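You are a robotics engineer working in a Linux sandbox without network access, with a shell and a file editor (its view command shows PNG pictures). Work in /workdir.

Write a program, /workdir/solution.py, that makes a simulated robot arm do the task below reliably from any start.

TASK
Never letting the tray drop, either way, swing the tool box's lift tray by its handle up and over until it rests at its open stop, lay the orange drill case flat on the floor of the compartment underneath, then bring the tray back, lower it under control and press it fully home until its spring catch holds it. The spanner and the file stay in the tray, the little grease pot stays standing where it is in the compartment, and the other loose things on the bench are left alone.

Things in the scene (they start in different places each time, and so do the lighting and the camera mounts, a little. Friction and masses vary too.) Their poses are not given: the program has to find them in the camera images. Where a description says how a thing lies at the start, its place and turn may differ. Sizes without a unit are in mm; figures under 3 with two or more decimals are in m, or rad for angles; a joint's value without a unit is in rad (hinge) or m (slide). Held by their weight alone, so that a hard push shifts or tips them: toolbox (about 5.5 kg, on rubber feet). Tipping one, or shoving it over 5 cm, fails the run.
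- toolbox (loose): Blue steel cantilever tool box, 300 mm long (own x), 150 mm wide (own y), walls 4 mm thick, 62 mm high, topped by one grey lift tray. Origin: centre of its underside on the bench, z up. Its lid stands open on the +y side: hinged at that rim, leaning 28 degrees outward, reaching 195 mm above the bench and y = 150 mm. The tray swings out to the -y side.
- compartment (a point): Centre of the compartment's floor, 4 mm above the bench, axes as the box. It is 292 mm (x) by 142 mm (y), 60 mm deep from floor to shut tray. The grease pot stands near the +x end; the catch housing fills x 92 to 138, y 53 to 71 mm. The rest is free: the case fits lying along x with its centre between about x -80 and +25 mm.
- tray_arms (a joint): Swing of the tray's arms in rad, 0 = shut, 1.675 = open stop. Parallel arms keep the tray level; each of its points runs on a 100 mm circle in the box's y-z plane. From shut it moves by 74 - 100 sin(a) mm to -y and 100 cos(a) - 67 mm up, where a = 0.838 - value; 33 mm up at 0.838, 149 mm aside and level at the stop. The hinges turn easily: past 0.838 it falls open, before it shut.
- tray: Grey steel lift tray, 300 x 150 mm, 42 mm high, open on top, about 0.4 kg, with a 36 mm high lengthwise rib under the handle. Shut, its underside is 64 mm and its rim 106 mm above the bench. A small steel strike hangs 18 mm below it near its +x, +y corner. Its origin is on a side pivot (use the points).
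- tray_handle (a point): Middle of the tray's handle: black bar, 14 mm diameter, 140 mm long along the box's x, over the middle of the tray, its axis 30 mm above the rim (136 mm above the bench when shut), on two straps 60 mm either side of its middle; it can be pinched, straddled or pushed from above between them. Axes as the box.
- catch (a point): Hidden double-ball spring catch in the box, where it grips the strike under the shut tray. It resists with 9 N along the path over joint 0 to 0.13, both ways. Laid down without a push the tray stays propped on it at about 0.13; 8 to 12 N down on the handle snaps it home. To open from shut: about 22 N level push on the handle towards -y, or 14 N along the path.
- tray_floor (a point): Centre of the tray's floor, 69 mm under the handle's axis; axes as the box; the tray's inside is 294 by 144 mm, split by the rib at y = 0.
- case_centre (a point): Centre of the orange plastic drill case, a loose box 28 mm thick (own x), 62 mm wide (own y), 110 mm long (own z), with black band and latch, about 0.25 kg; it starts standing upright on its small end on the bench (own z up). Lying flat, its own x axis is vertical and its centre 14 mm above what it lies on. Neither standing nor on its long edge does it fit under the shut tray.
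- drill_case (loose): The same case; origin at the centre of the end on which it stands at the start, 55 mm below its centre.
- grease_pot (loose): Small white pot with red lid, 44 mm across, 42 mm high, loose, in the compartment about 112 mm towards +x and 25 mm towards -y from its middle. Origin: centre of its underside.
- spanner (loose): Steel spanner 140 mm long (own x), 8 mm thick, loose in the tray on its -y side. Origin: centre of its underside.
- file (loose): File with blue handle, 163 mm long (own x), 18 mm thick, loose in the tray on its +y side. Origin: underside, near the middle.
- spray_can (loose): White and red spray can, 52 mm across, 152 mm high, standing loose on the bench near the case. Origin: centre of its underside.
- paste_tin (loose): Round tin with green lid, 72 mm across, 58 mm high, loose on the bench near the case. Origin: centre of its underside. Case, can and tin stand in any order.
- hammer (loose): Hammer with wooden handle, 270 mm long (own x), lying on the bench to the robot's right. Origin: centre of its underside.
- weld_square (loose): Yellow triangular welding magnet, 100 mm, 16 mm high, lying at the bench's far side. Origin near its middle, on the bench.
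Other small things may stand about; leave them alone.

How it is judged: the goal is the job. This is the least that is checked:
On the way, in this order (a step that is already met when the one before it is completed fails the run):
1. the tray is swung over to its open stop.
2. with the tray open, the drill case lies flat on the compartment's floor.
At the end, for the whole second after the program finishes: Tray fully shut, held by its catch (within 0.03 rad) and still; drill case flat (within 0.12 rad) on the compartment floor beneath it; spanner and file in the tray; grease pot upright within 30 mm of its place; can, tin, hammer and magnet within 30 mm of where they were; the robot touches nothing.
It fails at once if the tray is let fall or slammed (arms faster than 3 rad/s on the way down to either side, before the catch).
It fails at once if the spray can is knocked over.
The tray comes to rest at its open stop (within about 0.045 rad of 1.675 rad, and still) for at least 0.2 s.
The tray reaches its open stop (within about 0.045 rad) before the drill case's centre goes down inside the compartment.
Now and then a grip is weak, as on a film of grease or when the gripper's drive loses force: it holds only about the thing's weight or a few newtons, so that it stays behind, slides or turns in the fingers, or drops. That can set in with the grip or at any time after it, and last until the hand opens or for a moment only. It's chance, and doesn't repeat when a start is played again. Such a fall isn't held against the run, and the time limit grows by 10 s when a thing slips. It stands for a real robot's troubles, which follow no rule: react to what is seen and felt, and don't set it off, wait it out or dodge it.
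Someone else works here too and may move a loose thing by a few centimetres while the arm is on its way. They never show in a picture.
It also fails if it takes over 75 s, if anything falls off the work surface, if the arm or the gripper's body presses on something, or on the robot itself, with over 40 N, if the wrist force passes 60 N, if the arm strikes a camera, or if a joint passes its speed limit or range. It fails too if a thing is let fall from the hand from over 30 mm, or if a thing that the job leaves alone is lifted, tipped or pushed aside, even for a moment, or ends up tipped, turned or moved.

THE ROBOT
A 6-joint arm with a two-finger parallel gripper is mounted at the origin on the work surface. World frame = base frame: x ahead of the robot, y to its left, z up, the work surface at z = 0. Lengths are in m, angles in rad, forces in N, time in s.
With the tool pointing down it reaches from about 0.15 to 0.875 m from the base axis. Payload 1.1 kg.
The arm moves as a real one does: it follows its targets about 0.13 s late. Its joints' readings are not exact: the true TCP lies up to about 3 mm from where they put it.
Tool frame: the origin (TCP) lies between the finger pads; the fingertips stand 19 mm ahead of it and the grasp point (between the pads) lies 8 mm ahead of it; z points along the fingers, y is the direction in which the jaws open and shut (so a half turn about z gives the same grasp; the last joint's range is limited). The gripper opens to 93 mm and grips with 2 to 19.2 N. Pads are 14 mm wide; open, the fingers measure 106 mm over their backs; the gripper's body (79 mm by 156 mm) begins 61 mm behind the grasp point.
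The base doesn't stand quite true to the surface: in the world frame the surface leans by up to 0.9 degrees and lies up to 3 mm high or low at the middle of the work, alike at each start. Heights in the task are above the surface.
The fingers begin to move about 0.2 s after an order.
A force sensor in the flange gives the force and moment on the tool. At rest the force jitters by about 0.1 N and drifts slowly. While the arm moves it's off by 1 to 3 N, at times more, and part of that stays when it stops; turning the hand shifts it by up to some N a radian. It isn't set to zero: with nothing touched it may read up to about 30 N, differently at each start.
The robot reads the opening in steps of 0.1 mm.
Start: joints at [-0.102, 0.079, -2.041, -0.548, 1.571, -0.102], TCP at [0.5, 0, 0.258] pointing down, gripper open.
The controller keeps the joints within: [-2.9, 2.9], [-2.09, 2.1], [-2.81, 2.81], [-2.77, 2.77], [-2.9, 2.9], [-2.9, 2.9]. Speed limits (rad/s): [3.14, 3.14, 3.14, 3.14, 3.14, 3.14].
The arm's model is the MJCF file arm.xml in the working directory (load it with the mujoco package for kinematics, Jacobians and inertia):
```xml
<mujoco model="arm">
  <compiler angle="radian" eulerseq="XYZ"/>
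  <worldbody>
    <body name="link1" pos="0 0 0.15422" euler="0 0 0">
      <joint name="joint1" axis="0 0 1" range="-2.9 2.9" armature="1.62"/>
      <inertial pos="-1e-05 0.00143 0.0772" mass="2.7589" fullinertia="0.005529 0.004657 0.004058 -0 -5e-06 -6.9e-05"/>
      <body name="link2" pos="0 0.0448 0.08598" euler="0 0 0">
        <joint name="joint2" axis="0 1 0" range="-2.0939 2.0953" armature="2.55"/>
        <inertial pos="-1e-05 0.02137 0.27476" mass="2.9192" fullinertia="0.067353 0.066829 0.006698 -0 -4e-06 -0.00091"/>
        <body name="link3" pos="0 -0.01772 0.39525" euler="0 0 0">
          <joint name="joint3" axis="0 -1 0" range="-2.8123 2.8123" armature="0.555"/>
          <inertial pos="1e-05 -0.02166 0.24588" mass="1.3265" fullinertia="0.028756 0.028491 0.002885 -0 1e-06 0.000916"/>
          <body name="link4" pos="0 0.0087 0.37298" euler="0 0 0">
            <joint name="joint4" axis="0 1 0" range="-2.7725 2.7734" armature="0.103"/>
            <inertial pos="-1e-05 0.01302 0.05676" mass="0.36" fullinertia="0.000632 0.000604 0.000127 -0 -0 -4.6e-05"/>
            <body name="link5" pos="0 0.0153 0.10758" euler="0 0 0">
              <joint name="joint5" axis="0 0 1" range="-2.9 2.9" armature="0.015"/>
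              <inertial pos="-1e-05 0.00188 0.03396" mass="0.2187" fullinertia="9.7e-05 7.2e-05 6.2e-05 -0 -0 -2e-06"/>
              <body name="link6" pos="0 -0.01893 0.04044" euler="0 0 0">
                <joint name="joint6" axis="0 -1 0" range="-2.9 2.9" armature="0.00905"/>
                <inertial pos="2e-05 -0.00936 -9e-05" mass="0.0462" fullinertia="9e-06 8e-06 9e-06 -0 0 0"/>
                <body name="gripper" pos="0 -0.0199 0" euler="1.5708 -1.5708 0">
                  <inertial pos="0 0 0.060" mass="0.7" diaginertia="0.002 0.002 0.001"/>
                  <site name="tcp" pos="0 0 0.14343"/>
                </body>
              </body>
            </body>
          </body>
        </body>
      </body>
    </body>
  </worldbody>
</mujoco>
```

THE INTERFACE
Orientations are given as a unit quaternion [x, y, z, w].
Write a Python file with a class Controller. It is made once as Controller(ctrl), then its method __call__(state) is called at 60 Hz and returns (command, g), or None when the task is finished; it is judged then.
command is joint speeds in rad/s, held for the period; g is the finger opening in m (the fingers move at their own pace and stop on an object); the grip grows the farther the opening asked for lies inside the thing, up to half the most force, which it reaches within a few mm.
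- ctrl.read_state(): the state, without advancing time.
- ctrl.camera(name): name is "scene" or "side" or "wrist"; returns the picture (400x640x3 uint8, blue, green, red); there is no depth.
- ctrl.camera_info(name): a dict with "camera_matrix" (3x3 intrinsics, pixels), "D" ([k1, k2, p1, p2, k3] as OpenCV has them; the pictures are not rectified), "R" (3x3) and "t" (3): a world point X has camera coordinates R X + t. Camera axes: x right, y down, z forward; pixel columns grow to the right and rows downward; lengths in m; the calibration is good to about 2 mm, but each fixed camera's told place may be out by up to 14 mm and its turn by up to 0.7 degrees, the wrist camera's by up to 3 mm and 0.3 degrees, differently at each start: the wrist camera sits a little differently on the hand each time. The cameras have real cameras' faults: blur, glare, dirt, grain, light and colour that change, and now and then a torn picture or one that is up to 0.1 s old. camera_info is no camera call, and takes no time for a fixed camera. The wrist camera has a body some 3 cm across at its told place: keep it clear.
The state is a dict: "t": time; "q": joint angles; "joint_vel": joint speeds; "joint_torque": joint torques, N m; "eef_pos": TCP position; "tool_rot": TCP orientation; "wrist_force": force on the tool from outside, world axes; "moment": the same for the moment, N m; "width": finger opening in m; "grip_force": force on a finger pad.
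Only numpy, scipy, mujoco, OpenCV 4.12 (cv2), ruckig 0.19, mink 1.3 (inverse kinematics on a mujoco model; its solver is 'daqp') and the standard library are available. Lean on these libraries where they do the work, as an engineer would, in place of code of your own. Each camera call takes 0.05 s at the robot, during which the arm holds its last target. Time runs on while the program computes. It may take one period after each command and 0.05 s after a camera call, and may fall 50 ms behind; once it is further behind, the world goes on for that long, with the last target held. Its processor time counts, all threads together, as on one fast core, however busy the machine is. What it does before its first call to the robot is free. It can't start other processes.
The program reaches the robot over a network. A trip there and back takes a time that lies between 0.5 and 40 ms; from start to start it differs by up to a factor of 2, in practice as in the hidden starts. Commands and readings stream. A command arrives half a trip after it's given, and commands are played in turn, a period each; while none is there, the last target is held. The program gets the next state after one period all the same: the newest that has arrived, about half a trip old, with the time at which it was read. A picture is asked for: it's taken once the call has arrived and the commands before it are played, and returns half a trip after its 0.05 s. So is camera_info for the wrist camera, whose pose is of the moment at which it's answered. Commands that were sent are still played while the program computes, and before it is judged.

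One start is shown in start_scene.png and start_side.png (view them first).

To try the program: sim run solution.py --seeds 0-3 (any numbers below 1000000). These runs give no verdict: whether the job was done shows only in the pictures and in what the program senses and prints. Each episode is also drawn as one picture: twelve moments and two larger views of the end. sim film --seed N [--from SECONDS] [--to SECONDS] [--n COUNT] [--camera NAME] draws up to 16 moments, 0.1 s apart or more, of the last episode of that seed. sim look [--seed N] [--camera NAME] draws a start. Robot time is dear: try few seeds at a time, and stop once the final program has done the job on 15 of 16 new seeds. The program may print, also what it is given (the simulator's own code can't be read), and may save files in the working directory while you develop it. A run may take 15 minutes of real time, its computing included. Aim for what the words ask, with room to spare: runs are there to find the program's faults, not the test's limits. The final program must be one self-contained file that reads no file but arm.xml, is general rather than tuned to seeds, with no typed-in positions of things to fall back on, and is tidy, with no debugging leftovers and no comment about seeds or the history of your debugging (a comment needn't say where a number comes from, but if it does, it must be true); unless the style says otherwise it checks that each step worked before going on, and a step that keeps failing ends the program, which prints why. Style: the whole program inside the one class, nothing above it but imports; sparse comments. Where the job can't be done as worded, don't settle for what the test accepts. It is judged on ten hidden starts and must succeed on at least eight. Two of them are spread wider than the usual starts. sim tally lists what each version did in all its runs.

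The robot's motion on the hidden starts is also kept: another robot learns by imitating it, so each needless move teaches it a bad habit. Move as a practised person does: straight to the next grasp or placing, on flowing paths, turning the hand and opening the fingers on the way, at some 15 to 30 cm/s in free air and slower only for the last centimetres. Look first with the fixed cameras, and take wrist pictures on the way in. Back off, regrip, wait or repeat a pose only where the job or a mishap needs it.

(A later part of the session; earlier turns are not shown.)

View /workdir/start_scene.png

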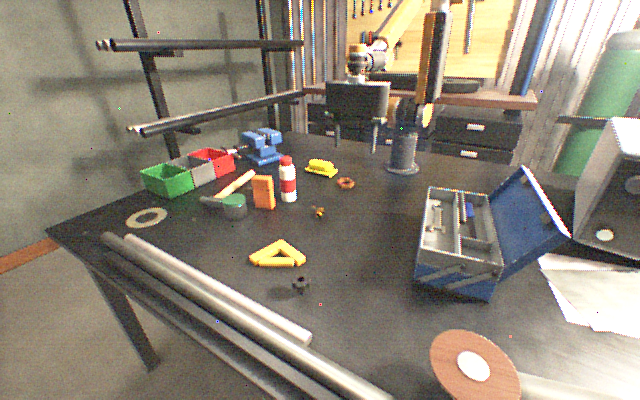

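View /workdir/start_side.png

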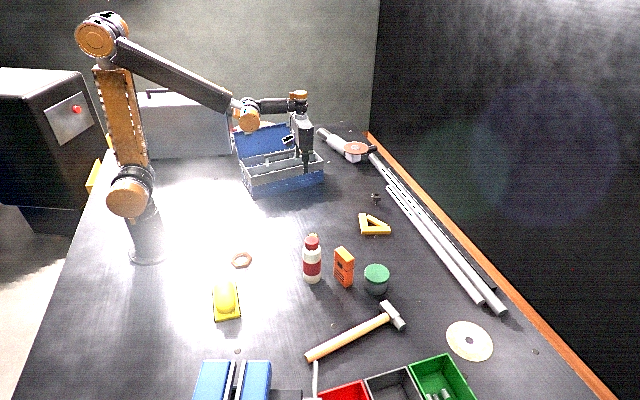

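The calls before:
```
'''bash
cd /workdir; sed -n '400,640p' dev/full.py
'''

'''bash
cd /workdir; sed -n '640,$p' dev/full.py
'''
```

```text
        return view

    # ---- kinematics and motion: paths are lists of (joints, seconds), played through a smoothing filter

    def forward(self, q):
        self.data.qpos[:6] = q
        mujoco.mj_kinematics(self.model, self.data)
        return self.pose(self.data.site_xpos[0], self.data.site_xmat[0].reshape(3, 3))

    def jacobian(self):
        J = np.zeros((6, self.model.nv))
        mujoco.mj_comPos(self.model, self.data)
        mujoco.mj_jacSite(self.model, self.data, J[:3], J[3:], 0)
        return J[:, :6]

    def inverse(self, T, q=None, exact=True):
        """Joints for a tool pose, or None. Without a seed: elbow up, last joint within its range."""
        fresh = q is None
        if fresh:
            azimuth = np.arctan2(T[1, 3], T[0, 3])
            level = self.turn(np.cross(T[:3, 2], -self.UP)) @ T[:3, 0]
            q = np.array([azimuth - .1, .3, -2., -.7, 1.57, azimuth - np.arctan2(level[1], level[0])])
        for _ in range(20):
            now = self.forward(q)
            error = np.concatenate([T[:3, 3] - now[:3, 3], self.rotvec(T[:3, :3] @ now[:3, :3].T)])
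            if abs(error).max() < 1e-4:
                if fresh:
                    q[5] = (q[5] + np.pi) % (2 * np.pi) - np.pi
                allowed = np.clip(q, *self.LIMITS)
                return None if exact and (allowed != q).any() else allowed
            J = self.jacobian()
            change = np.linalg.solve(J.T @ J + 1e-6 * np.eye(6), J.T @ error)
            q = q + change / max(1, abs(change).max() / .5)
        return None

    def arrange(self, width, tray, **changes):
        poses = {name: T for name, T in {**self.poses, **changes}.items() if T is not None}
        poses['tray'] = poses['box'] @ self.pose(self.swing(tray))
        for i, name in enumerate(self.THINGS):
            T = poses.get(name, self.pose((0, 0, -1)))
            self.data.mocap_pos[i] = T[:3, 3]
            mujoco.mju_mat2Quat(self.data.mocap_quat[i], T[:3, :3].ravel())
        self.data.qpos[6:] = width / 2

    def clearance(self, qs, width, load=None):
        """The least room, less each thing's own allowance, over some joint positions."""
        model, data = self.model, self.data
        self.arrange(width, self.tray, case=self.poses['case'] if load is None else None)
        geom = model.geom('load')
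        if load is not None:
            geom.pos = model.site_pos[0] + load[:3, 3]
            mujoco.mju_mat2Quat(geom.quat, load[:3, :3].ravel())
        mover, fixed = self.pairs.T
        wanted = (mover != geom.id) | (load is not None)
        least = .025
        for q in qs:
            data.qpos[:6] = q
            mujoco.mj_kinematics(model, data)
            local = np.einsum('pji,pj->pi', data.geom_xmat[fixed].reshape(-1, 3, 3), data.geom_xpos[mover] - data.geom_xpos[fixed])
            outside = np.maximum(abs(local - model.geom_aabb[fixed, :3]) - model.geom_aabb[fixed, 3:], 0)
            bound = np.linalg.norm(outside, axis=1) - model.geom_rbound[mover] - self.allowance
            for i in np.flatnonzero(wanted & (bound < least)):
                # A distance of exactly zero means that the query did not converge.
                gap = mujoco.mj_geomDistance(model, data, mover[i], fixed[i], .05, None) or .05
                least = min(least, gap - self.allowance[i])
        return least

    def trace(self, q, poses, speeds, seeds=None):
        path, last = [], self.forward(q)
        for i, (T, speed) in enumerate(zip(poses, np.broadcast_to(speeds, len(poses)))):
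            new = self.inverse(T, q if seeds is None else seeds[i], False)
            if new is None:
                return None
            seconds = max(np.linalg.norm(T[:3, 3] - last[:3, 3]) / speed, abs(new - q).max() / 1.9,
                          np.linalg.norm(self.rotvec(T[:3, :3] @ last[:3, :3].T)) / 1.7, 1e-4)
            path.append((new, seconds))
            q, last = new, T
        return path

    def line(self, T, speed, end_speed=None):
        q = self.end()
        start = self.forward(q)
        shift, spin = T[:3, 3] - start[:3, 3], self.rotvec(T[:3, :3] @ start[:3, :3].T)
        us = np.linspace(0, 1, 3 + int(np.linalg.norm(shift) / .015))[1:]
        poses = [self.pose(start[:3, 3] + u * shift, self.turn(u * spin) @ start[:3, :3]) for u in us]
        path = self.trace(q, poses, np.linspace(speed, end_speed or speed, len(us)))
        if path is None:
            raise RuntimeError('a pose is out of reach')
        self.path.extend(path)

    def arc(self, goal, arrive, width, load=None, end_speed=.12):
        """Extend the path to goal by the lowest clear curve that comes in against the direction arrive."""
        q = self.end()
        a, b = self.forward(q)[:3, 3], self.forward(goal)[:3, 3]
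        length = np.linalg.norm(b - a)
        c, d = a + self.leaving * min(.05, .3 * length), b + arrive * min(.04, .3 * length)
        at_start, at_goal = (self.clearance([stop], width, load) - .002 for stop in (q, goal))
        best, best_room = None, -np.inf
        for lift, delay in ((None, .08), *itertools.product((.015, .035, .055, .08, .11, .15), (.1, .3))):
            knots = [a, c, d, b]
            if lift:
                top = max(c[2], d[2]) + lift
                knots[2:2] = [(*(c + u * (d - c))[:2], top) for u in (.04, .3, .7, .96)]
            curve = BSpline(np.r_[[0] * 3, np.linspace(0, 1, len(knots) - 2), [1] * 3], knots, 3)(np.linspace(0, 1, 80))
            gone = np.r_[0, np.cumsum(np.linalg.norm(np.diff(curve, axis=0), axis=1) + 1e-9)]
            us = np.linspace(0, 1, 8 + int(gone[-1] / .035))[1:]
            points, left = make_interp_spline(gone / gone[-1], curve, 1)(us), gone[-1] * (1 - us)
            turned = np.clip((us - delay) / (.92 - delay), 0, 1)[:, None]
            seeds = q + (goal - q) * (turned + turned * turned * (3 - 2 * turned)) / 2
            poses = [self.pose(point, self.forward(seed)[:3, :3]) for point, seed in zip(points, seeds)]
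            path = self.trace(q, poses, np.minimum(.28, end_speed + 1.5 * left), seeds)
            yield 'busy'
            if path is None:
                continue
            wanted = np.minimum(at_start + .08 * gone[-1] * us, at_goal + .08 * left).clip(max=.018)
            room = 1
            for (stop, _), gap in zip(path, wanted):
                room = min(room, self.clearance([stop], width, load) - gap)
                if room < best_room:
                    break
            if room > best_room + .001:
                best, best_room = path, room
            if best_room > -.002:
                break
        if best_room < -.016:
            raise RuntimeError('there is no clear path')
        self.path.extend(best)
        self.leaving = np.zeros(3)

    def halt(self, q=None):
        self.lead = (self.state['q'] if q is None else q).copy()
        self.path = deque()
        self.trail = deque([self.lead] * len(self.SMOOTH), maxlen=len(self.SMOOTH))

    def end(self):
        return self.path[-1][0] if self.path else self.lead

    def reach(self, T):
        q = self.inverse(T)
        if q is None:
            raise RuntimeError('a pose is out of reach')
        return q

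    def shift(self, vector):
        self.forward(self.sent)
        change = np.linalg.solve(self.jacobian(), np.concatenate([vector, np.zeros(3)]))
        self.lead = self.lead + change
        self.path = deque((q + change, seconds) for q, seconds in self.path)
        self.trail = deque((q + change for q in self.trail), maxlen=len(self.SMOOTH))

    def step(self):
        left = self.DT
        while self.path and left > 0:
            q, seconds = self.path.popleft()
            used = min(left, seconds)
            self.lead = self.lead + (q - self.lead) * used / seconds
            left -= used
            if used < seconds:
                self.path.appendleft((q, seconds - used))
        self.trail.append(self.lead)
        speed = (self.SMOOTH @ np.array(self.trail) - self.sent) / self.DT
        speed /= max(1, abs(speed).max() / 2.4)
        self.sent = self.sent + speed * self.DT
        return speed

    def moving(self):
        return bool(self.path) or abs(self.lead - self.sent).max() > 1e-4 or abs(self.state['joint_vel']).max() > .04

    def hand(self):
        return self.forward(self.state['q'])

    def holding(self):
        return self.grip < self.held_width and self.state['width'] > self.held_width - .01

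    def force(self, count=3):
        return np.mean(list(self.forces)[-count:], axis=0)

    def pause(self, seconds):
        until = self.state['t'] + seconds
        while self.state['t'] < until:
            yield

    def travel(self, goal, within, loaded=False):
        """Wait until the hand is near goal or the path ends. Stops and returns False on a bump or a loss."""
        while self.moving() and np.linalg.norm(self.hand()[:3, 3] - goal[:3, 3]) > within:
            jolt = np.linalg.norm(self.force() - np.median(self.forces, axis=0))
            if jolt > 12 and self.state['t'] > self.unloading_until:
                self.halt()
                return False
            if loaded and not self.holding():
                self.path.clear()
                return False
            yield
        return True

    def back_off(self, distance, direction=None, speed=.14):
        start = self.forward(self.end())
        self.leaving = -start[:3, 2] if direction is None else direction
        self.line(self.pose(distance * self.leaving) @ start, speed, 1.5 * speed)

    def release(self, width):
        self.grip = width
        least, until = min(width - .003, self.state['width'] + .007), self.state['t'] + .8
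        while self.state['width'] < least and self.state['t'] < until:
            yield
        self.unloading_until = self.state['t'] + .7

    def come_to_rest(self):
        until = self.state['t'] + 3
        while self.moving() and self.state['t'] < until:
            yield

    # ---- the job

    def main(self):
        yield from self.survey()
        self.grip = .06
        views = yield from self.move_tray(self.OPEN_STOP)
        yield from self.find_things(views)
        yield from self.stow_case()
        yield from self.move_tray(0, poised=True)

    def fixed_views(self):
        return [(yield from self.look('scene')), (yield from self.look('side'))]

    def survey(self):
        for name in ('scene', 'side', 'wrist'):
            self.add_lens(name, self.ctrl.camera_info(name))
        wrist = self.lenses['wrist']
        wrist.mount = np.linalg.inv(self.forward(self.ctrl.read_state()['q'])) @ wrist.mount
        for _ in range(3):
            views = yield from self.fixed_views()
            box, score = yield from self.fit(0, views, self.pose((.52, .17, 0)), (.22, .3, 0, 0, 0, .8), count=120, first=1500)
            if score > 1:
                break
        else:
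            raise RuntimeError('the tool box was not found')
        view = yield from self.look('wrist')
        near, score = yield from self.fit(0, [view], box, (.012, .03, .007, 0, 0, .05), first=500, axes=box[:3, :3])
        self.poses['box'] = box = near if score > .4 else box
        case, _ = yield from self.fit('case', views, self.pose((.52, -.25, self.CASE[2])), (.27, .32, 0, 0, 0, np.pi / 2), 6, 150, 4000)
```

```text
        case, _ = yield from self.fit('case', views, self.pose((.52, -.25, self.CASE[2])), (.27, .32, 0, 0, 0, np.pi / 2), 6, 150, 4000)
        self.poses['case'] = yield from self.case_yaw(views, case)
        for name in ('can', 'tin'):
            guess = self.pose((case[0, 3] / 2 + .26, case[1, 3] / 2 - .14, 0))
            self.poses[name], _ = yield from self.fit(name, views, guess, (.24, .22, 0, 0, 0, 0), 5, 150, 4000)

    # ---- the tray

    def handle_grasp(self):
        return self.poses['box'] @ self.pose(self.swing(self.tray) + (-.01, 0, .129), self.DOWN)

    def move_tray(self, goal, poised=False):
        for _ in range(5):
            poised = poised or (yield from self.approach_handle())
            arrived = poised and (yield from self.take_handle()) and (yield from self.swing_tray(goal))
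            poised = False
            if arrived and goal:
                self.grip = .07
                yield
                views = yield from self.fixed_views()
                yield from self.release(.07)
                self.back_off(.05)
                yield from self.find_tray(views, (0, self.OPEN_STOP))
            else:
                yield from self.release(.06)
                self.back_off(.085)
                yield from self.come_to_rest()
                views = yield from self.fixed_views()
                close = yield from self.look('wrist')
                if not arrived:
                    yield from self.find_box([close, *views], (0, self.OPEN_STOP))
                yield from self.find_tray([close, *views], (0, self.PROPPED, self.OPEN_STOP))
            if self.tray == goal and (arrived or goal):
                return views
        raise RuntimeError('the tray would not go to its ' + ('open stop' if goal else 'catch'))

    def find_box(self, views, values):
        fits = []
        for value in values:
            fits.append((yield from self.fit(value, views, self.poses['box'], (.06, .06, 0, 0, 0, .25), count=120, first=600)))
        box = max(fits, key=lambda fit: fit[1])[0]
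        if np.linalg.norm((box - self.poses['box'])[:3, 3]) > .015:
            self.poses['box'] = box

    def find_tray(self, views, values):
        scores = dict.fromkeys(values, 0)
        for value, view in itertools.product(values, views):
            span = (.004, .003, .003, 0, 0, .01) if view.name == 'wrist' else (.025, .025, 0, 0, 0, 0)
            scores[value] += (yield from self.fit(value, [view], self.poses['box'], span, 3, 30, 60))[1] * (3 if view.name == 'wrist' else 1)
        self.tray = max(scores, key=scores.get)

    def close_in(self, grasp):
        self.path.clear()
        if np.linalg.norm((np.linalg.inv(grasp) @ self.forward(self.lead))[:2, 3]) > .009:
            self.line(grasp @ self.pose((0, 0, -.045)), .12)
        self.line(grasp, .11, .07)

    def approach_handle(self):
        grasp = self.handle_grasp()
        above, hover = (self.pose(height * self.UP) @ grasp for height in (.085, .045))
        yield from self.arc(self.reach(above), self.UP, self.grip)
        self.line(hover, .08)
        if not (yield from self.travel(above, .012)):
            return None
        self.grip = .06
        for _ in range(2):
            view = yield from self.look('wrist')
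            box, score = yield from self.fit(self.tray, [view], self.poses['box'], (.025, .012, .005, 0, 0, .03), 6, 120, 300)
            if score > .4:
                self.poses['box'] = box
                break
            yield from self.find_box([view, *(yield from self.fixed_views())], (self.tray,))
        self.close_in(self.handle_grasp())
        return view

    def take_handle(self):
        if not (yield from self.travel(self.handle_grasp(), .008)):
            return False
        self.grip = 0.
        yield from self.pause(.15)
        self.tare = self.force(8)
        across = self.poses['box'][:3, 1]
        until = self.state['t'] + 2
        while self.state['t'] < until and self.state['width'] > .009:
            yield
            if self.state['grip_force'] > 1:
                if self.state['width'] < .0155:
                    self.shift(across * ((self.hand() - self.forward(self.lead))[:3, 3] @ across))
                    return True
                self.shift(across * np.clip((self.force() - self.tare) @ across, -8, 8) * .0015 * self.DT)
        return False

    def swing_tray(self, goal):
        start = self.tray
        box = self.poses['box']
        box[:3, 3] += box[:3, 1] * ((self.hand() - self.handle_grasp())[:3, 3] @ box[:3, 1])
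        base = self.pose(-box[:3, :3] @ self.swing(start)) @ self.forward(self.lead)
        middle = self.OPEN_STOP / 2

        def value(q):
            aside = (self.forward(q) - base)[:3, 3] @ box[:3, 1]
            return middle - np.arcsin(np.clip(aside / .1 + np.sin(middle), -1, 1))

        def head_for(end, begin):
            values = np.linspace(begin, end + (.035 if end else -.08), 36)[1:]
            speeds = np.interp(values, [0, .16, .45, 1.3, 1.62, 1.675], [.025, .045, .16, .16, .035, .018])
            if end < begin:
                speeds[values > middle] = .15
            else:
                speeds[values < middle] = np.interp(values[values < middle], [.1, .6], [.055, .16])
            # The arm's lag cuts the curve short, the more so the faster it goes.
            poses = [self.pose(box[:3, :3] @ (self.swing(v) + .05 * s * s * self.radial(v))) @ base for v, s in zip(values, speeds)]
            path = self.trace(self.lead, poses, speeds)
            if path is None:
                raise RuntimeError("the tray's path is out of reach")
            self.path = deque(path)

        end, stopped = goal, False
        head_for(end, start)
        while self.moving():
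            yield
            now, width = value(self.state['q']), self.state['width']
            force = box[:3, :3].T @ (self.force(4) - self.tare)
            outward = self.radial(now)
            resistance = force @ np.cross([1, 0, 0], outward) * (-1 if end else 1)
            pull = force @ outward
            give = box[:3, :3] @ outward * np.sign(pull) * max(0, abs(pull) - 4) * .0004 * self.DT
            self.shift(give)
            base[:3, 3] += give * [0, 0, 1]
            if end:
                stopped = now > end - .035 and resistance > 1
            else:
                stopped = (now < .035 and resistance > 9) or (now < self.PROPPED and resistance > 15)
            if stopped or width < .007 or np.linalg.norm(force) > 48:
                break
            prised_open = width > .026 and (now < middle) == (end > middle)
            if end == goal and (prised_open or resistance > 26):
                end = 0 if goal else self.OPEN_STOP
                self.halt()
                head_for(end, now)
        self.halt()
        # Past the top the tray settles on its open stop by itself; the catch has to be felt to bottom out.
        there = stopped or value(self.state['q']) > self.OPEN_STOP - .05
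        return end == goal and there and .007 < self.state['width'] < .018

    def radial(self, value):
        return np.array([0, np.sin(self.OPEN_STOP / 2 - value), np.cos(self.OPEN_STOP / 2 - value)])

    # ---- the case

    def find_things(self, views):
        box = self.poses['box']
        for view in views:
            # The box serves as a landmark that brings a fixed camera into line with the hand.
            told, _ = yield from self.fit(self.OPEN_STOP, [view], box, (.035, .035, 0, 0, 0, 0), 4, 40, 120)
            view.camera = self.lenses[view.name].mount = self.pose(box[:3, 3] - told[:3, 3]) @ view.camera
        for name, yaw in (('can', 0), ('tin', 0), ('case', .8)):
            found, score = yield from self.fit(name, views, self.poses[name], (.07, .07, 0, 0, 0, yaw), 4, 60, 600 if yaw else 250)
            if score > .12:
                self.poses[name] = (yield from self.case_yaw(views, found)) if yaw else found

    def grasp_pose(self, case, axis, jaw, lean, rise):
        """Jaws along one of the case's own axes (near the direction jaw), leaning about it."""
        y = case[:3, axis] * np.sign(case[:3, axis] @ jaw)
        down = y * y[2] - self.UP
        z = self.turn(y * lean) @ down / np.linalg.norm(down)
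        short, length = case[:3, 1 - axis], case[:3, 2]
        point = case[:3, 3] - (.007 if axis else .012) * short * np.clip(2 * short @ z, -1, 1) - rise * length * np.sign(length @ z)
        return self.pose(point - .008 * z, np.column_stack([np.cross(y, z), y, z]))

    def laying(self, load, side, lean):
        """Hand poses that lay the held case across the compartment, and the angle through which the case
        turns between the pads from when its low edge meets the floor until it is flat."""
        R = self.turn([lean, 0, 0]) @ self.turn([0, 0, side * np.pi / 2]) @ self.DOWN
        length = R @ load[:3, 2]
        pitch = (np.arctan2(length[2], length[1]) + np.pi / 2) % np.pi - np.pi / 2
        pivot = np.array([0, 0, .004])
        offset = R @ (load[:3, 3] - pivot)
        slide = max(0, .028 * abs(np.sin(pitch)) - .008)
        poses = []
        for angle in np.linspace(pitch, 0, 7):
            c, s = np.cos(angle), abs(np.sin(angle))
            back = .055 - .055 * c + .014 * s - slide * min(1, abs(angle) / min(.5, abs(pitch) + 1e-6))
            centre = np.array([-.03, -np.sign(pitch) * back, .004 + .055 * s + .014 * c])
            poses.append(self.poses['box'] @ self.pose(centre - self.turn([angle - pitch, 0, 0]) @ offset - R @ pivot, R))
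        return poses, abs(pitch)

    def plan_laying(self, load, q, sides=(-1, 1)):
        options = []
        for side, lean in itertools.product(sides, np.radians(np.arange(-20, 21, 5))):
            poses, pitch = self.laying(load, side, lean)
            spin = np.linalg.norm(self.rotvec(poses[0][:3, :3] @ self.forward(q)[:3, :3].T))
            options.append((pitch + 3 * max(0, pitch - .9) + .1 * spin, side, lean, poses, pitch))
        best = None
        for cost, side, lean, poses, pitch in sorted(options, key=lambda option: option[0]):
            if best and cost > best.cost:
                break
            qs = [self.inverse(poses[0]), self.inverse(poses[-1])]
            if not any(q is None for q in qs):
                room = self.clearance(qs, .078)
                cost += 100 * max(0, .008 - room) + 30 * max(0, .016 - room) + .15 * abs(qs[0] - q).max()
                if best is None or cost < best.cost:
                    best = SimpleNamespace(cost=cost, side=side, lean=lean, poses=poses, pitch=pitch, room=room)
        return best

    def rate_grasp(self, axis, jaw, lean, rise, gap):
        case = self.poses['case']
        grasp = self.grasp_pose(case, axis, jaw, lean, rise)
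        qs = [self.inverse(grasp)]
        for back in (.045, .085):
            qs.append(None if qs[-1] is None else self.inverse(grasp @ self.pose((0, 0, -back)), qs[-1]))
        if qs[-1] is None:
            return None
        width, load = 2 * (self.CASE[axis] + gap), np.linalg.inv(grasp) @ case
        room = self.clearance(qs, width)
        cost = 100 * max(0, .006 - room) + 30 * max(0, .02 - room) + 12 * rise + .15 * abs(qs[0] - self.lead).max()
        cost += 3 * np.maximum(.3 - abs(np.array(qs)[:, None] - self.LIMITS).min((0, 1)), 0).sum()
        return SimpleNamespace(cost=cost, room=room, grasp=grasp, qs=qs, width=width, load=load,
                               style=(axis, jaw, lean, rise, gap), upright=np.arccos(min(1, abs(load[2, 2]))))

    def grasps(self, axes, leans, rises, gaps):
        case, options = self.poses['case'], []
        for axis, sign, lean, rise, gap in itertools.product(axes, (-1, 1), np.radians(leans), rises, gaps):
            option = abs(case[2, axis]) < .65 and self.rate_grasp(axis, sign * case[:3, axis], lean, rise, gap)
            if option and option.room > -.002:
                options.append(option)
            yield 'busy'
        return options

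    def plan_grasp(self):
        """The best grasp from which the case can go straight into the compartment, or None."""
        best = None
        for rises, gaps in (((0,), (.013,)), ((0, .015), (.013, .007))):
            options = yield from self.grasps((1,), range(-60, 61, 10), rises, gaps)
            for option in options:
                option.bound = option.cost + max(0, 1.3 - option.upright) + .35
            for option in sorted(options, key=lambda option: option.bound):
                if best and option.bound > best.cost:
                    break
                option.laying = self.plan_laying(option.load, option.qs[0])
                yield 'busy'
                if option.laying and option.laying.room > .002:
                    option.cost += option.laying.cost
                    if best is None or option.cost < best.cost:
                        best = option
            if best and best.cost < 2:
                break
        return best

    def free_spots(self, views):
        """Bare places on the bench near where the case first stood, the roomiest first."""
        steps = np.arange(-.16, .161, .02)
        spots = self.home + np.array(list(itertools.product(steps, steps, [0])))
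        local = (spots - self.poses['box'][:3, 3]) @ self.poses['box'][:3, :3]
        gaps = [np.linalg.norm(np.maximum(abs(local[:, :2] - (0, -.04)) - (.155, .185), 0), axis=1)]
        gaps += [np.linalg.norm((spots - self.poses[name][:3, 3])[:, :2], axis=1) - radius for name, radius in (('can', .04), ('tin', .02))]
        cost = 25 * np.maximum(.09 - np.array(gaps), 0).sum(0) + 2 * np.linalg.norm(spots - self.home, axis=1)
        patch = np.array(list(itertools.product(np.linspace(-.04, .04, 9), np.linspace(-.05, .05, 9), [-self.CASE[2]])))
        for view, weight in zip(views, (3, 6)):
            P = view.K @ np.linalg.inv(view.camera)[:3]
            pixels = ((spots[:, None] + patch) @ P[:, :3].T + P[:, 3]).astype(np.float32)
            busy = .5 * np.linalg.norm(view.edges[0, False], axis=2) + np.clip(4 * cv2.blur(view.chroma, (3, 3)) - .8, 0, 1)
            cost += weight * cv2.remap(busy, pixels[..., 0] / pixels[..., 2], pixels[..., 1] / pixels[..., 2], cv2.INTER_LINEAR, borderValue=1).mean(1)
        return spots[np.argsort(cost)[:6]]

    def plan_move_aside(self):
        """A grasp and a hand pose that stand the case up on a free spot, or None."""
        spots = self.free_spots((yield from self.fixed_views()))
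        options = yield from self.grasps((0, 1), range(-45, 46, 15), (0, .02, .04), (.009,))
        best = None
        on_bench = self.poses['case'][2, 3] < .04 and not self.inside(self.poses['case'])
        # Held across its thickness with the hand too steep to stand it up, it can still be stood on its long edge.
        options = [o for o in options if o.upright < .9 or (o.style[0] == 0 and not on_bench)]
        for option in sorted(options, key=lambda o: o.cost + (o.upright >= .9))[:8]:
            up = 2 if option.upright < .9 else 1
            rest = self.turn([(2 - up) * np.pi / 2 + np.pi * (option.load[2, up] > 0), 0, 0])
            for (rank, spot), yaw in itertools.product(enumerate(spots), (0, np.pi)):
                goal = self.pose((*spot[:2], self.CASE[up]), self.turn((yaw + (2 - up) * np.pi / 2) * self.UP) @ rest)
                q = self.inverse(goal @ np.linalg.inv(option.load))
                if q is not None:
                    room = self.clearance([q], option.width, option.load)
                    cost = option.cost + 2 - up + 60 * max(0, .02 - room) + .1 * rank + .15 * abs(q - option.qs[0]).max()
                    if room > .005 and (best is None or cost < best[0]):
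                        best = cost, option, goal
                yield 'busy'
        return best and best[1:]

    def stow_case(self):
        self.home = self.poses['case'][:3, 3]
        stowed = moved = False
        for _ in range(7):
            if not stowed:
                plan, goal = (yield from self.plan_grasp()), None
                if plan is None or (plan.cost > 3.2 and not moved):
                    plan, goal = (yield from self.plan_move_aside()) or (plan, None)
                if plan is None:
                    raise RuntimeError('there is no room to grasp the case')
                outcome = yield from self.pick(plan)
                if outcome == 'changed':
                    continue
                laid = outcome == 'held' and (yield from self.put_down(goal, min(plan.width, .08)))
                if laid and goal is not None:
                    moved = True
                    continue
            if stowed or laid:
                view = yield from self.approach_handle()
                if view and (stowed or (yield from self.lies_flat(view))):
                    return
                self.path.clear()
            yield from self.find_case()
            stowed = self.stowed(self.poses['case'])
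        raise RuntimeError('the case could not be laid in the compartment')

    def lies_flat(self, view):
        flat, score = yield from self.fit('case', [view], self.poses['case'], (.025, .025, .004, 0, 0, .3), 5, 80, 250)
        _, tilted = yield from self.fit('case', [view], flat, (.02, .02, .025, .6, .6, .3), 5, 100, 300)
        return score > max(.08, .7 * tilted)

    def inside(self, case):
        return (abs((np.linalg.inv(self.poses['box']) @ case)[:2, 3]) < (.13, .06)).all()

    def stowed(self, case):
        return self.inside(case) and abs(case[2, 0]) > np.cos(.2) and case[2, 3] - self.poses['box'][2, 3] < .03

    def pick(self, plan):
        """Returns 'held', 'changed' if the wrist camera calls for a new plan, or 'missed'."""
        self.grip = plan.width
        yield from self.arc(plan.qs[2], -plan.grasp[:3, 2], plan.width)
        self.line(self.forward(plan.qs[1]), .08)
        if not (yield from self.travel(self.forward(plan.qs[2]), .008)):
            return 'missed'
        view = yield from self.look('wrist')
        expected = self.poses['case']
        tilt = 0 if abs(expected[2, :3]).max() > .995 else .3
        case, score = yield from self.fit('case', [view], expected, (.06, .06, .01 + .04 * tilt, tilt, tilt, .7), 8, 150, 1200)
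        if score < .15:
            self.path.clear()
            return 'missed'
        self.poses['case'] = case
        for name in ('can', 'tin'):
            found, score = yield from self.fit(name, [view], self.poses[name], (.05, .05, 0, 0, 0, 0), 4, 60, 150)
            if score > .12:
                self.poses[name] = found
        update = self.rate_grasp(*plan.style)
        change = np.linalg.inv(expected) @ case
        if not update or update.room < min(plan.room, .008) - .004 or np.linalg.norm(change[:3, 3]) > .05 or np.trace(change) < 3.85:
            self.path.clear()
            self.leaving = -plan.grasp[:3, 2]
            return 'changed'
        self.close_in(update.grasp)
        if not (yield from self.travel(update.grasp, .008)):
            return 'missed'
        size = 2 * self.CASE[plan.style[0]]
        self.grip = size - .02
        until = self.state['t'] + .8
        while self.state['t'] < until and not (self.state['grip_force'] > 5 and self.state['width'] < size + .006):
            yield
        self.held_width = self.state['width']
        self.load = np.linalg.inv(self.hand()) @ case
        self.load[1, 3] = 0
        return 'held' if -.005 < self.held_width - size < .008 else 'missed'

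    def carry(self, goal):
        """Lift the case and bring it in above goal, a hand pose."""
        self.back_off(.02, self.UP, .07)
        self.leaving = (self.UP - self.hand()[:3, 2]) / 2
        entry = self.pose(.07 * self.UP) @ goal
        yield from self.arc(self.reach(entry), self.UP, self.held_width, self.load, .14)
        self.line(self.pose(.03 * self.UP) @ goal, .09)
        return (yield from self.travel(entry, .025, True))

    def press_down(self, poses, width):
        """Go through the poses and on down until the case rests firmly at the height expected, then let go."""
        near, final = self.pose(.006 * self.UP) @ poses[0], poses[-1]
        self.path.clear()
        self.line(near, .12, .06)
        for T, speed in zip(poses, np.linspace(.04, .07, len(poses))[::-1]):
            self.line(T, speed)
        self.line(self.pose(-.014 * self.UP) @ final, .02)
        if not (yield from self.travel(near, .012, True)):
            return False
        tare, height = self.force(8), 1
        while self.moving() and self.holding():
            yield
            push, height = self.force() - tare, self.hand()[2, 3] - final[2, 3]
            if push[2] > (6 if height < .008 else 16) or np.linalg.norm(push) > 25:
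                break
        self.halt()
        if height > .014 or not self.holding():
            return False
        yield from self.release(width)
        self.back_off(.06)
        return True

    def check_load(self):
        """See whether the case has slid or turned in the fingers."""
        view = yield from self.look('wrist')
        hand = self.forward(view.q)
        held, score = yield from self.fit('case', [view], hand @ self.load, (.005, .003, .005, 0, .1, 0), 4, 80, None, hand[:3, :3], 4)
        moved, better = yield from self.fit('case', [view], held, (.05, .001, .05, 0, 1.5, 0), 6, 120, 900, hand[:3, :3], 4)
        if better > score + .1:
            self.load = np.linalg.inv(hand) @ moved

    def put_down(self, goal, width):
        """Stand the held case at goal or, without one, lay it in the compartment. False if it is lost on the way."""
        for _ in range(3):
            plan = goal is None and self.plan_laying(self.load, self.lead)
            if plan is None or (plan and plan.room < -.004):
                raise RuntimeError('the case cannot be laid down as it is held')
            if (yield from self.carry(plan.poses[0] if plan else goal @ np.linalg.inv(self.load))):
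                before = self.load
                yield from self.check_load()
                if not plan or self.load is before:
                    if (yield from self.press_down(plan.poses if plan else [goal @ np.linalg.inv(self.load)], width)):
                        across = self.pose((-.03, 0, .018), np.array([[0, 1, 0], [0, 0, 1], [1, 0, 0]]))
                        self.poses['case'] = self.poses['box'] @ across if plan else goal
                        return True
            self.path.clear()
            if not self.holding():
                return False
            self.back_off(.03, self.UP)
            yield from self.come_to_rest()
            yield from self.check_load()
        raise RuntimeError('the case could not be put down')

    def find_case(self):
        around = self.hand()[:2, 3]
        yield from self.release(.09)
        self.back_off(np.clip(.2 - self.forward(self.end())[2, 3], .005, .08))
        yield from self.come_to_rest()
        for reach in (.17, .32):
            views = [(yield from self.look('wrist')), *(yield from self.fixed_views())]
            found = []
            for resting, height in (((0, 0, 0), .055), ((0, np.pi / 2, 0), .014), ((np.pi / 2, 0, 0), .031)):
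                for above, rise in ((0, .007), (.065, .055)):
                    guess = self.pose((*around, height + above), self.turn(resting))
                    case, score = yield from self.fit('case', views, guess, (reach, reach, rise, 0, 0, np.pi / 2), 7, 120, int(15000 * reach))
                    if not above:
                        found.append((score + .08, case))
                    case, score = yield from self.fit('case', views, case, (.02, .02, .025, .7, .7, .4), 7, 120, 400)
                    found.append((score, case))
            score, case = max(found, key=lambda fit: fit[0])
            if score > .35:
                self.poses['case'] = case
                return
        raise RuntimeError('the case is lost from sight')
```

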